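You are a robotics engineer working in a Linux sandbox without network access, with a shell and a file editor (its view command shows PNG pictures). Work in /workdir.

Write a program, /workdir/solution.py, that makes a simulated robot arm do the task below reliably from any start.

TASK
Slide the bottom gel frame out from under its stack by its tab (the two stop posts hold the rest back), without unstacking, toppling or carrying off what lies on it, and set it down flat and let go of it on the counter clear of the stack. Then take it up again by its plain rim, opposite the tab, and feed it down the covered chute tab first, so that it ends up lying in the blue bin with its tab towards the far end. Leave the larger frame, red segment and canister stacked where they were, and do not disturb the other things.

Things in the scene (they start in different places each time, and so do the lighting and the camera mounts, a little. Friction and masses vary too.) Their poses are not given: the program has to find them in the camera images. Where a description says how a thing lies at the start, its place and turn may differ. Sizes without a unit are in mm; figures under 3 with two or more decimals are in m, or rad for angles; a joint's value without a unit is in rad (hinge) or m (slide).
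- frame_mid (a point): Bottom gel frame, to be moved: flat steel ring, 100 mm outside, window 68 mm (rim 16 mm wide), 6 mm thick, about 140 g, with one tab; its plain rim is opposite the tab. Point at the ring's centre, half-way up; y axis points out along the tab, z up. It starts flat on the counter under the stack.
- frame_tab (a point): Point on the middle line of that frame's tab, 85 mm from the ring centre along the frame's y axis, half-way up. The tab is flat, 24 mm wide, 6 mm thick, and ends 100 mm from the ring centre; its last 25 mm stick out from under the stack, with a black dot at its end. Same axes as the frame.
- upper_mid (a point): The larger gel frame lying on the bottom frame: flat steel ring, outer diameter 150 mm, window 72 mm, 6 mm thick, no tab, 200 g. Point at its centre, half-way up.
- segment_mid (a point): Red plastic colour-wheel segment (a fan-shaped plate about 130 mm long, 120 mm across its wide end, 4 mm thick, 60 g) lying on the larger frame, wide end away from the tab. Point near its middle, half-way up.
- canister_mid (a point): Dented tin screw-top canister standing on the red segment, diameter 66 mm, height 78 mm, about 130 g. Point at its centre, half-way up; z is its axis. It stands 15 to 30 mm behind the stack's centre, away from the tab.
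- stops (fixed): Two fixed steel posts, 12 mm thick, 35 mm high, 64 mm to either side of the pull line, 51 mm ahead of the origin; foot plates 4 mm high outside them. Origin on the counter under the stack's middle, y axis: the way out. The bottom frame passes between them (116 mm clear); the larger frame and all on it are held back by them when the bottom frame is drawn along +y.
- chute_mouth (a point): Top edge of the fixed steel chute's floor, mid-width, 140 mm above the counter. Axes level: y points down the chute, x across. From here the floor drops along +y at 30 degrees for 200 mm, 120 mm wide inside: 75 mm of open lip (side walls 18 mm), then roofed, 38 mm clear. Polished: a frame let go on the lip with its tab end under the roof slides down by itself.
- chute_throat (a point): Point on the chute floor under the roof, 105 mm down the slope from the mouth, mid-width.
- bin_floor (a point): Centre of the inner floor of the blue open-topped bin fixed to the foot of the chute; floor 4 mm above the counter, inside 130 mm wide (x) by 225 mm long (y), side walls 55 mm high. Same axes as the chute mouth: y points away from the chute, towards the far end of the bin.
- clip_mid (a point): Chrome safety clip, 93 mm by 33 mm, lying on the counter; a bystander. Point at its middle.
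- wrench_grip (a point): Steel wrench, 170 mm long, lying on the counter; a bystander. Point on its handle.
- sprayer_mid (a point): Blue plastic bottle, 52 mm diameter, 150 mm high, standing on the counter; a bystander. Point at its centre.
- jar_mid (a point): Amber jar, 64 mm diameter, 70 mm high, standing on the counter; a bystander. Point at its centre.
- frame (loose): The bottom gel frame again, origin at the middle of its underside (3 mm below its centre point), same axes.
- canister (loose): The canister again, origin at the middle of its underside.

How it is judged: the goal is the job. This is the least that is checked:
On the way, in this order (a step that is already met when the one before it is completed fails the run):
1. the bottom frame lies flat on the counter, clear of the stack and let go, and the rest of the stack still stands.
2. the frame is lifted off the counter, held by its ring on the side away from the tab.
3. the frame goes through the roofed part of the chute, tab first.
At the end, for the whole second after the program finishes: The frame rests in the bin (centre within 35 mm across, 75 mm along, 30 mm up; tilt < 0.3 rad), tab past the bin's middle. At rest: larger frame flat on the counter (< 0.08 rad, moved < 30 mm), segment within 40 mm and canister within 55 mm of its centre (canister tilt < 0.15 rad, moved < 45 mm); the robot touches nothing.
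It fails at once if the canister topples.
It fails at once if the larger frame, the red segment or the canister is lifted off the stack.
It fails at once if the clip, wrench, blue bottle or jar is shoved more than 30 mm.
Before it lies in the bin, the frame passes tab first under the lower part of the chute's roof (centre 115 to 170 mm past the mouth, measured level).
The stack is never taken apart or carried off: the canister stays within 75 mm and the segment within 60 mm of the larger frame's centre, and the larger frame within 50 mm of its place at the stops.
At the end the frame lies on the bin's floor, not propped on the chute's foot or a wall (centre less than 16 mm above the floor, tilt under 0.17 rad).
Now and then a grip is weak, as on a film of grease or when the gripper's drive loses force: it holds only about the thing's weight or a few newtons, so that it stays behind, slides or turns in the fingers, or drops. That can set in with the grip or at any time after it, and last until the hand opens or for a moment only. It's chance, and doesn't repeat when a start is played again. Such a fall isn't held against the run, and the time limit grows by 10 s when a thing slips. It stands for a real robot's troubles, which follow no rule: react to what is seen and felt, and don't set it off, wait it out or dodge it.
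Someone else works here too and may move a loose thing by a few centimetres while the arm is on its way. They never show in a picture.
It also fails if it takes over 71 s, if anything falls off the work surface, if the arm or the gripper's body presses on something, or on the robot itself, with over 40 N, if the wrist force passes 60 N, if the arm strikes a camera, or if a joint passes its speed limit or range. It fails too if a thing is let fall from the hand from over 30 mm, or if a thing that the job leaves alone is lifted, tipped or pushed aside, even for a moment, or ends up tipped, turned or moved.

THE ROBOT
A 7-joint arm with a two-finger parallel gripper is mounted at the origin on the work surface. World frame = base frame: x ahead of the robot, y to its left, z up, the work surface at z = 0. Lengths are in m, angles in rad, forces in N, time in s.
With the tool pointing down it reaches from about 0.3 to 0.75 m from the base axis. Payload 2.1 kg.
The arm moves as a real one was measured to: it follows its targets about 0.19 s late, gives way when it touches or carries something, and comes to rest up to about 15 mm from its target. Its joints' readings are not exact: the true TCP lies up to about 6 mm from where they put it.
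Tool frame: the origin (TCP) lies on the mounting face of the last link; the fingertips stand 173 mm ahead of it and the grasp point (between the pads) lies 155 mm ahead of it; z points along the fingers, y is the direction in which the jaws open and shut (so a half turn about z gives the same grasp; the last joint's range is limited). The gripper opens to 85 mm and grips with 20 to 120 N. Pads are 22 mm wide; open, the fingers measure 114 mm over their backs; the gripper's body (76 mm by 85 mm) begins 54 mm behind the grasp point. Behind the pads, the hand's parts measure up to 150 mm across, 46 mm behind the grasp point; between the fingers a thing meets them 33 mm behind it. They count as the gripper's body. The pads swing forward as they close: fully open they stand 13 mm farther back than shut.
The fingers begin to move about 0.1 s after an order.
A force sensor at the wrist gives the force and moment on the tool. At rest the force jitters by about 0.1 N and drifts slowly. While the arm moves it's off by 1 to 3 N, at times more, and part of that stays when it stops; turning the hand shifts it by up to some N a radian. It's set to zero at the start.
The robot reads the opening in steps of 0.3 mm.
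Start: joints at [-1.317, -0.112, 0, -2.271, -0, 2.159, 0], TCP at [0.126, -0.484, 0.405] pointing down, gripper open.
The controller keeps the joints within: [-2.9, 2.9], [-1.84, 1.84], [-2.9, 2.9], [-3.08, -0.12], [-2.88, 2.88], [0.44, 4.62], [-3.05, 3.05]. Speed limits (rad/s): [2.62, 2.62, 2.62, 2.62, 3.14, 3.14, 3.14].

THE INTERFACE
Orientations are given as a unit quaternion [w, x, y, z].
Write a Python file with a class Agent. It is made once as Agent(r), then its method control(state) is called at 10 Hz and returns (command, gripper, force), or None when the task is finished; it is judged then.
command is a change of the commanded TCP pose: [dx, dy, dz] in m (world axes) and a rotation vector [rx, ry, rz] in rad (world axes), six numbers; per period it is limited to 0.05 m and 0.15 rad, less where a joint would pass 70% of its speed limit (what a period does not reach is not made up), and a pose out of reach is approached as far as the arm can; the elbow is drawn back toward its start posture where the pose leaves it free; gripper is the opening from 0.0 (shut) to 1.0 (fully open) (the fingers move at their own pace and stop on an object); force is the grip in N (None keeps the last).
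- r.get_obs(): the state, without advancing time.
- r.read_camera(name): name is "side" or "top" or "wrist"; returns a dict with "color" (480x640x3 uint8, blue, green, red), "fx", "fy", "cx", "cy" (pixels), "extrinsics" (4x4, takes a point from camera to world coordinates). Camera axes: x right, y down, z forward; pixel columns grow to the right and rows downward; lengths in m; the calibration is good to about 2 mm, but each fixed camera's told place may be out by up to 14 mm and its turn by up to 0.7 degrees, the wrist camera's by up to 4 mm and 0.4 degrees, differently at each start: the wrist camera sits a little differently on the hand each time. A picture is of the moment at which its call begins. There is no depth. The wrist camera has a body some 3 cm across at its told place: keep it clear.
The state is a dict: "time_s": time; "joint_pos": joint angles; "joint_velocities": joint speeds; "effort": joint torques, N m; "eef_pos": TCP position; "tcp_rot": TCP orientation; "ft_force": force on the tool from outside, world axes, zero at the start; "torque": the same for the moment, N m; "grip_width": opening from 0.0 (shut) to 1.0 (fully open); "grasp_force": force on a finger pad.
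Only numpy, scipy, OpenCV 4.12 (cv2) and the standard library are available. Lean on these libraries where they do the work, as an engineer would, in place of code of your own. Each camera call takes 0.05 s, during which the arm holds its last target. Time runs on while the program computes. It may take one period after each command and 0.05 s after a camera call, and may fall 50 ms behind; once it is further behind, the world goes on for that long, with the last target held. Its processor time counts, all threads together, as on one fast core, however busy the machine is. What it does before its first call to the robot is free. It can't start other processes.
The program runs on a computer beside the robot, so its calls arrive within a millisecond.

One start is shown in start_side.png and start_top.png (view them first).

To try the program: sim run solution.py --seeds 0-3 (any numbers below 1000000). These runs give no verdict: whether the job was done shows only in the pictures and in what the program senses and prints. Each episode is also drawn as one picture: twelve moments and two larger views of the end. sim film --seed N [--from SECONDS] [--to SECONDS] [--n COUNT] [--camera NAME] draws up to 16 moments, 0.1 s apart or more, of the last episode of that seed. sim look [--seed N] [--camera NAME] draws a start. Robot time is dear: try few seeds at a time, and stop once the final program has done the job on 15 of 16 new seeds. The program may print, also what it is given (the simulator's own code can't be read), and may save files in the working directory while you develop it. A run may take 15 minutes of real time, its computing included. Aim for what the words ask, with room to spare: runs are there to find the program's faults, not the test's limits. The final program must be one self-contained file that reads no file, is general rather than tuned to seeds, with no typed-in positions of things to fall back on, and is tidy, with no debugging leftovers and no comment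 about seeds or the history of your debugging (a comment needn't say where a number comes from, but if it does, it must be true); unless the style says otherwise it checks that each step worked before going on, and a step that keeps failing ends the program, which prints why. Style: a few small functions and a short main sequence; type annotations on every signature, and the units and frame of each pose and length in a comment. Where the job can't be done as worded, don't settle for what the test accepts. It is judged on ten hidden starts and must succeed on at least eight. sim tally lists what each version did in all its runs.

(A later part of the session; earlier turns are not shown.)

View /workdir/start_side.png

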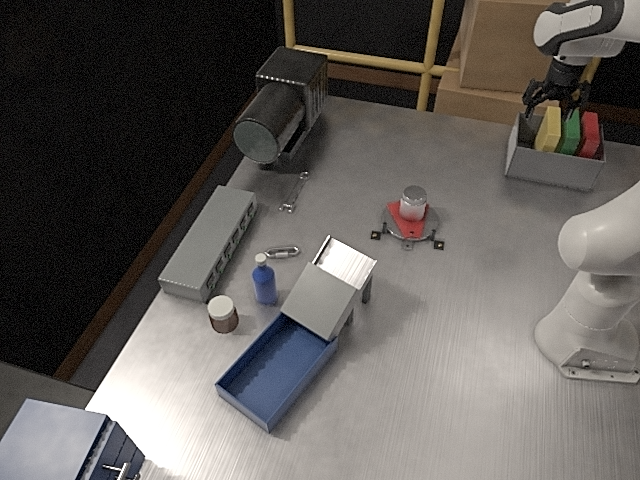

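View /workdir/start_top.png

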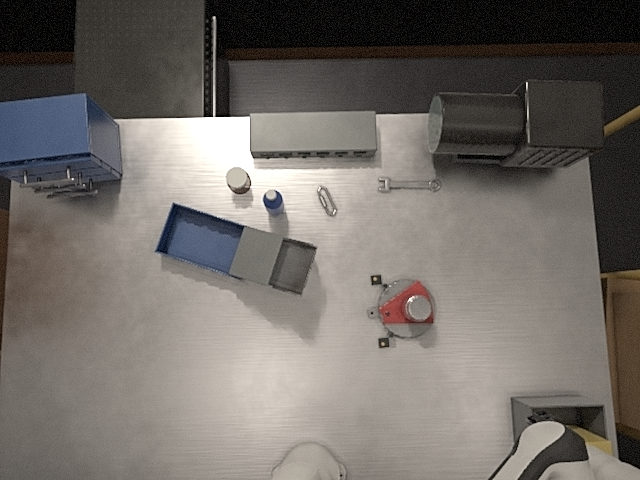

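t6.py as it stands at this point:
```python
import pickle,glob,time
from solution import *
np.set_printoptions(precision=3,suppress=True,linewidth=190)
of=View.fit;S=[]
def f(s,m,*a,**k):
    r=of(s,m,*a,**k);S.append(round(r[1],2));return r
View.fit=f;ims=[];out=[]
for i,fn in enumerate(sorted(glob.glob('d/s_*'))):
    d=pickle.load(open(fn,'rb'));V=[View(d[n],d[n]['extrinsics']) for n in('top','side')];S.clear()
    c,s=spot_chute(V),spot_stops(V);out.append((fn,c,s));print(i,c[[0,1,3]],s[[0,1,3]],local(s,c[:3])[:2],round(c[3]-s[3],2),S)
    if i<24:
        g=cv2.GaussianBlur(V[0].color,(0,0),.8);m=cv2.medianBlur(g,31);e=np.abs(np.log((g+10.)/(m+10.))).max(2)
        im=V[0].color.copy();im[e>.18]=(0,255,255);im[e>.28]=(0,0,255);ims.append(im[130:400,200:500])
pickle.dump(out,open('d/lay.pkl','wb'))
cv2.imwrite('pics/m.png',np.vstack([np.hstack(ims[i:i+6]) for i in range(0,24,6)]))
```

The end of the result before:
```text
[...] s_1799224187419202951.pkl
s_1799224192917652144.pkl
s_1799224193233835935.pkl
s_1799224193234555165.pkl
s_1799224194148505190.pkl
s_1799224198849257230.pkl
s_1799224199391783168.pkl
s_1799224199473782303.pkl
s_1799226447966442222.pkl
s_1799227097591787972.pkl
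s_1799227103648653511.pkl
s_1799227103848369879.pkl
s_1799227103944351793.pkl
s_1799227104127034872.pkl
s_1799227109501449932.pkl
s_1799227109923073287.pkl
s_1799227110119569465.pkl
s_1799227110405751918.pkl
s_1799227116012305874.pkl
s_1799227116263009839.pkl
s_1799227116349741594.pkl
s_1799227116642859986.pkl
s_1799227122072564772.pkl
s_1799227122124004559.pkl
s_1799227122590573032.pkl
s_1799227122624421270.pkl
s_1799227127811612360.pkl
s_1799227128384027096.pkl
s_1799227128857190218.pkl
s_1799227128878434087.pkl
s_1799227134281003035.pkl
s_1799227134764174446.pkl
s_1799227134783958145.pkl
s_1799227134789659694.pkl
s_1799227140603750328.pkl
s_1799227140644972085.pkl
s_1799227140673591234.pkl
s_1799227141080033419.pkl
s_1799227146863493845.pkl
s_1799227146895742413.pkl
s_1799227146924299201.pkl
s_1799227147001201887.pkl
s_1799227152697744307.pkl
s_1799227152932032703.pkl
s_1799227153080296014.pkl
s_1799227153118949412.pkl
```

```bash
cd /workdir && sed -n 280,400p solution.py; cp solution.py v1.py; python t6.py
```

View /workdir/pics/m.png

```text

def attitude(hand: Array) -> Rotation:
    """Tool orientation of a hand pose."""
    return Rotation.from_euler("ZX", [hand[3], np.pi - hand[4]])


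class Arm:
    """Fingertip motion with the arm's standing error trimmed out, the jaws, and the cameras."""

    def __init__(self, robot: Any) -> None:
        self.robot = robot
        self.sense(robot.get_obs())
        self.sent = self.state["eef_pos"], self.rotation  # commanded TCP pose
        self.goal = np.r_[self.tip, self.rotation.as_euler("ZYX")[0], 0.0]  # hand pose
        self.recent = deque([self.goal] * 4, maxlen=4)  # goals that the arm is still following
        self.trim = np.zeros(6)         # shift and rotation vector added to the goal, world axes
        self.camera_shift = np.zeros(3)  # wrist camera's true place less its told one, tool frame
        self.opening, self.force = STROKE, 40.0

    def sense(self, state: dict) -> None:
        self.state = state
        self.rotation = Rotation.from_quat(state["tcp_rot"], scalar_first=True)
        self.tip = state["eef_pos"] + self.rotation.apply(TIP)
        self.width = state["grip_width"] * STROKE

    def error(self, hand: Array) -> Array:
        """Shift and rotation vector, world axes, from where the hand is to `hand`."""
        return np.r_[hand[:3] - self.tip, (attitude(hand) * self.rotation.inv()).as_rotvec()]

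    def command(self, goal: Array) -> Array:
        """This period's command towards `goal`, with PI feedback on the error beyond the lag."""
        error = self.error(np.array([0.25, 0.45, 0.3, 0.0]) @ self.recent)
        error = np.clip(error, -ERROR_LIMIT, ERROR_LIMIT)
        self.trim = np.clip(self.trim + 0.2 * error, -3 * ERROR_LIMIT, 3 * ERROR_LIMIT)
        offset = self.trim + 0.5 * error
        self.goal = goal
        self.recent.append(goal)
        position = goal[:3] - attitude(goal).apply(TIP) + offset[:3]
        rotation = Rotation.from_rotvec(offset[3:]) * attitude(goal)
        change = np.r_[position - self.sent[0], (rotation * self.sent[1].inv()).as_rotvec()]
        self.sent = position, rotation
        return change

    def wait(self, seconds: float) -> Steps[None]:
        for _ in range(round(seconds / PERIOD)):
            yield self.command(self.goal)

    def move(self, *hands: Array, speed: float = 0.3,
             stop: Callable[[], bool] = lambda: False) -> Steps[bool]:
        """Go smoothly through hand poses at the mean `speed`; False if `stop` cut it short."""
        path = np.array([self.goal, *hands])
        legs = np.diff(path, axis=0)
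        times = np.r_[0, np.cumsum(np.maximum(np.linalg.norm(legs[:, :3], axis=1) / speed,
                                              np.linalg.norm(legs[:, 3:], axis=1) / 0.85))]
        gentle = 3.3 * np.sqrt(np.linalg.norm(legs[:, :3], axis=1).sum())  # bounds acceleration
        count = int(np.ceil(max(times[-1], gentle) / PERIOD))
        for share in (1 - np.cos(np.linspace(0, np.pi, count + 1)[1:])) / 2:
            if stop():
                return False
            yield self.command(np.array([np.interp(share * times[-1], times, c) for c in path.T]))
        return True

    def settle(self, within: float) -> Steps[None]:
        """Wait, for a second at most, until the fingertips are `within` of the goal in x and y."""
        for _ in range(10):
            yield self.command(self.goal)
            if np.linalg.norm((self.tip - self.goal[:3])[:2]) < within:
                return

    def touch(self, depth: float) -> Steps[bool]:
        """Creep along the fingers until they meet something; False if not within `depth`."""
        ahead = attitude(self.goal).apply([0, 0, 1.0])
        free = self.state["ft_force"]
        for _ in range(round(depth / 0.0012)):
            yield self.command(self.goal + np.r_[0.0012 * ahead, 0, 0])
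            if (free - self.state["ft_force"]) @ ahead > 4.0:
                self.goal = self.goal + np.r_[(self.tip - self.goal[:3]) @ ahead * ahead, 0, 0]
                self.recent.extend([self.goal] * 4)
                return True
        return False

    def holds(self, grip: Grip) -> bool:
        """Whether the pads press firmly on a part as wide as expected (squeezing reads less)."""
        firm = self.state["grasp_force"] > 0.7 * grip.force
        return firm and -0.0075 < self.width - grip.width < 0.003

    def empty(self) -> bool:
        return self.width < 0.003

    def strained(self, limit: float = 25.0) -> bool:
        return np.linalg.norm(self.state["ft_force"]) > limit

    def look(self, name: str = "wrist", from_tool: bool = False) -> View:
        """A picture, its camera placed in the world or, if `from_tool`, in the tool frame."""
        self.sense(self.robot.get_obs())
        shot = self.robot.read_camera(name)
        camera = np.array(shot["extrinsics"])
        if name == "wrist":
            camera[:3, 3] += self.rotation.apply(self.camera_shift)
        if from_tool:
            camera[:3, 3] -= self.state["eef_pos"]
            camera[:3] = self.rotation.inv().as_matrix() @ camera[:3]
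        return View(shot, camera)

    def look_from(self, *hands: Array) -> Steps[View]:
        """Go through hand poses and return the wrist camera's view from the last."""
        yield from self.move(*hands)
        yield from self.wait(0.4)
        return self.look()


# ---------------------------------------------------------------- planning

def chute_gap(chute: Array, points: Array) -> Array:
    """Level distance of world points from the footprint of chute and bin."""
    offset = np.abs(local(chute, points)[..., :2] - [0, 0.198])
    return np.linalg.norm(np.maximum(offset - [0.069, 0.2], 0), axis=-1)


def stack_gap(stops: Array, points: Array) -> Array:
    """Level distance of world points (n, 3) from the stack and the stops."""
0 [ 0.572 -0.038 -0.209] [ 0.469 -0.316 -0.344] [0.003 0.296] 0.13 [0.78, 0.59]
1 [ 0.466  0.027 -0.368] [ 0.393 -0.279  0.086] [0.1   0.298] -0.45 [0.83, 0.6]
2 [ 0.493  0.02  -0.15 ] [ 0.516 -0.412 -0.356] [-0.173  0.397] 0.21 [0.85, 0.59]
3 [ 0.6    0.019 -0.063] [ 0.571 -0.358  0.307] [0.142 0.35 ] -0.37 [0.79, 0.6]
4 [ 0.495  0.08  -0.451] [ 0.551 -0.251 -0.123] [-0.097  0.321] -0.33 [0.81, 0.64]
5 [ 0.514  0.042 -0.266] [ 0.458 -0.283  0.012] [0.06  0.324] -0.28 [0.81, 0.6]
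6 [ 0.404  0.18  -0.474] [ 0.54  -0.302 -0.147] [-0.206  0.457] -0.33 [0.78, 0.55]
7 [ 0.403  0.142 -0.484] [ 0.434 -0.292 -0.147] [-0.094  0.425] -0.34 [0.77, 0.58]
8 [ 0.493  0.097 -0.373] [ 0.494 -0.355  0.086] [0.038 0.45 ] -0.46 [0.83, 0.62]
9 [ 0.532  0.056 -0.064] [ 0.517 -0.419  0.073] [0.05  0.473] -0.14 [0.77, 0.62]
10 [ 0.563  0.101 -0.07 ] [ 0.571 -0.381 -0.11 ] [-0.06   0.478] 0.04 [0.74, 0.64]
11 [ 0.433  0.153 -0.276] [ 0.359 -0.413 -0.27 ] [-0.079  0.566] -0.01 [0.76, 0.58]
12 [ 0.475  0.06  -0.257] [ 0.622 -0.236  0.062] [-0.128  0.304] -0.32 [0.84, 0.59]
13 [ 0.464  0.003 -0.471] [ 0.523 -0.218  0.074] [-0.043  0.225] -0.54 [0.84, 0.64]
14 [ 0.541  0.041 -0.075] [ 0.621 -0.224  0.16 ] [-0.037  0.275] -0.23 [0.82, 0.56]
15 [ 0.478  0.073 -0.154] [ 0.543 -0.291 -0.159] [-0.122  0.349] 0.0 [0.85, 0.59]
16 [ 0.564  0.007 -0.276] [ 0.502 -0.29   0.012] [0.065 0.297] -0.29 [0.83, 0.62]
17 [ 0.519  0.13  -0.269] [ 0.519 -0.307  0.111] [0.048 0.435] -0.38 [0.81, 0.58]
18 [ 0.447  0.101 -0.359] [ 0.586 -0.235  0.012] [-0.134  0.338] -0.37 [0.85, 0.62]
19 [ 0.462  0.162 -0.182] [ 0.593 -0.33  -0.037] [-0.148  0.487] -0.15 [0.81, 0.57]
20 [ 0.476  0.03  -0.357] [ 0.609 -0.322  0.111] [-0.093  0.365] -0.47 [0.85, 0.6]
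21 [ 0.422 -0.043 -0.274] [ 0.604 -0.267  0.344] [-0.097  0.272] -0.62 [0.17, 0.18, 0.13, 0.16, 0.79, 0.61]
22 [ 0.406  0.205 -0.075] [ 0.567 -0.252  0.196] [-0.069  0.479] -0.27 [0.79, 0.59]
23 [ 0.463 -0.002 -0.122] [ 0.486 -0.426 -0.049] [-0.044  0.423] -0.07 [0.88, 0.6]
24 [ 0.463  0.148 -0.194] [ 0.516 -0.4   -0.319] [-0.221  0.503] 0.12 [0.79, 0.61]
25 [ 0.446  0.161 -0.376] [ 0.486 -0.387 -0.086] [-0.087  0.542] -0.29 [0.81, 0.6]
26 [ 0.461 -0.03  -0.398] [ 0.415 -0.365  0.16 ] [0.099 0.323] -0.56 [0.79, 0.6]
27 [ 0.503  0.1   -0.081] [ 0.582 -0.261  0.012] [-0.075  0.362] -0.09 [0.86, 0.6]
28 [ 0.455  0.146 -0.296] [ 0.466 -0.435  0.257] [0.138 0.564] -0.55 [0.8, 0.62]
29 [ 0.55  -0.031 -0.46 ] [ 0.435 -0.412 -0.012] [0.111 0.383] -0.45 [0.83, 0.56]
30 [ 0.467 -0.017 -0.188] [ 0.468 -0.264  0.111] [0.026 0.246] -0.3 [0.83, 0.6]
31 [ 0.529  0.074 -0.275] [ 0.505 -0.344  0.074] [0.055 0.415] -0.35 [0.84, 0.58]
32 [ 0.481  0.07  -0.078] [ 0.54  -0.319  0.062] [-0.035  0.393] -0.14 [0.78, 0.57]
33 [ 0.537  0.112 -0.202] [ 0.624 -0.226  0.613] [0.124 0.326] -0.81 [0.81, 0.58]
34 [ 0.568  0.042 -0.174] [ 0.619 -0.313  0.295] [0.055 0.355] -0.47 [0.81, 0.57]
35 [ 0.479  0.157 -0.348] [ 0.568 -0.217  0.478] [0.093 0.373] -0.83 [0.68, 0.59]
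36 [ 0.393  0.229 -0.221] [ 0.601 -0.343  0.098] [-0.152  0.59 ] -0.32 [0.81, 0.56]
37 [ 0.464  0.171 -0.323] [ 0.445 -0.432 -0.16 ] [-0.077  0.599] -0.16 [0.77, 0.19, 0.25, 0.59]
38 [ 0.375  0.223 -0.189] [ 0.633 -0.302  0.418] [-0.023  0.584] -0.61 [0.79, 0.59]
39 [ 0.584 -0.017 -0.408] [ 0.465 -0.443 -0.405] [-0.058  0.438] -0.0 [0.79, 0.59]
40 [ 0.501  0.025 -0.411] [ 0.448 -0.246 -0.111] [0.023 0.275] -0.3 [0.79, 0.62]
41 [ 0.503  0.09  -0.156] [ 0.445 -0.361 -0.172] [-0.02   0.454] 0.02 [0.81, 0.6]
42 [ 0.438 -0.024 -0.378] [ 0.477 -0.237  0.098] [-0.018  0.216] -0.48 [0.74, 0.62]
43 [ 0.418  0.115 -0.468] [ 0.456 -0.398  0.073] [-0.001  0.515] -0.54 [0.79, 0.61]
44 [ 0.577  0.039 -0.457] [ 0.529 -0.308  0.062] [0.069 0.343] -0.52 [0.84, 0.58]
45 [ 0.556  0.029 -0.224] [ 0.544 -0.238 -0.049] [-0.001  0.267] -0.17 [0.82, 0.66]
46 [ 0.432  0.011 -0.112] [ 0.47  -0.319 -0.098] [-0.07   0.325] -0.01 [0.83, 0.55]
47 [ 0.418  0.128 -0.464] [ 0.419 -0.217  0.258] [0.087 0.335] -0.72 [0.8, 0.57]
48 [ 0.568 -0.033 -0.452] [ 0.484 -0.433 -0.282] [-0.031  0.408] -0.17 [0.82, 0.59]
49 [ 0.491  0.067 -0.106] [ 0.451 -0.411 -0.454] [-0.174  0.447] 0.35 [0.82, 0.59]
```

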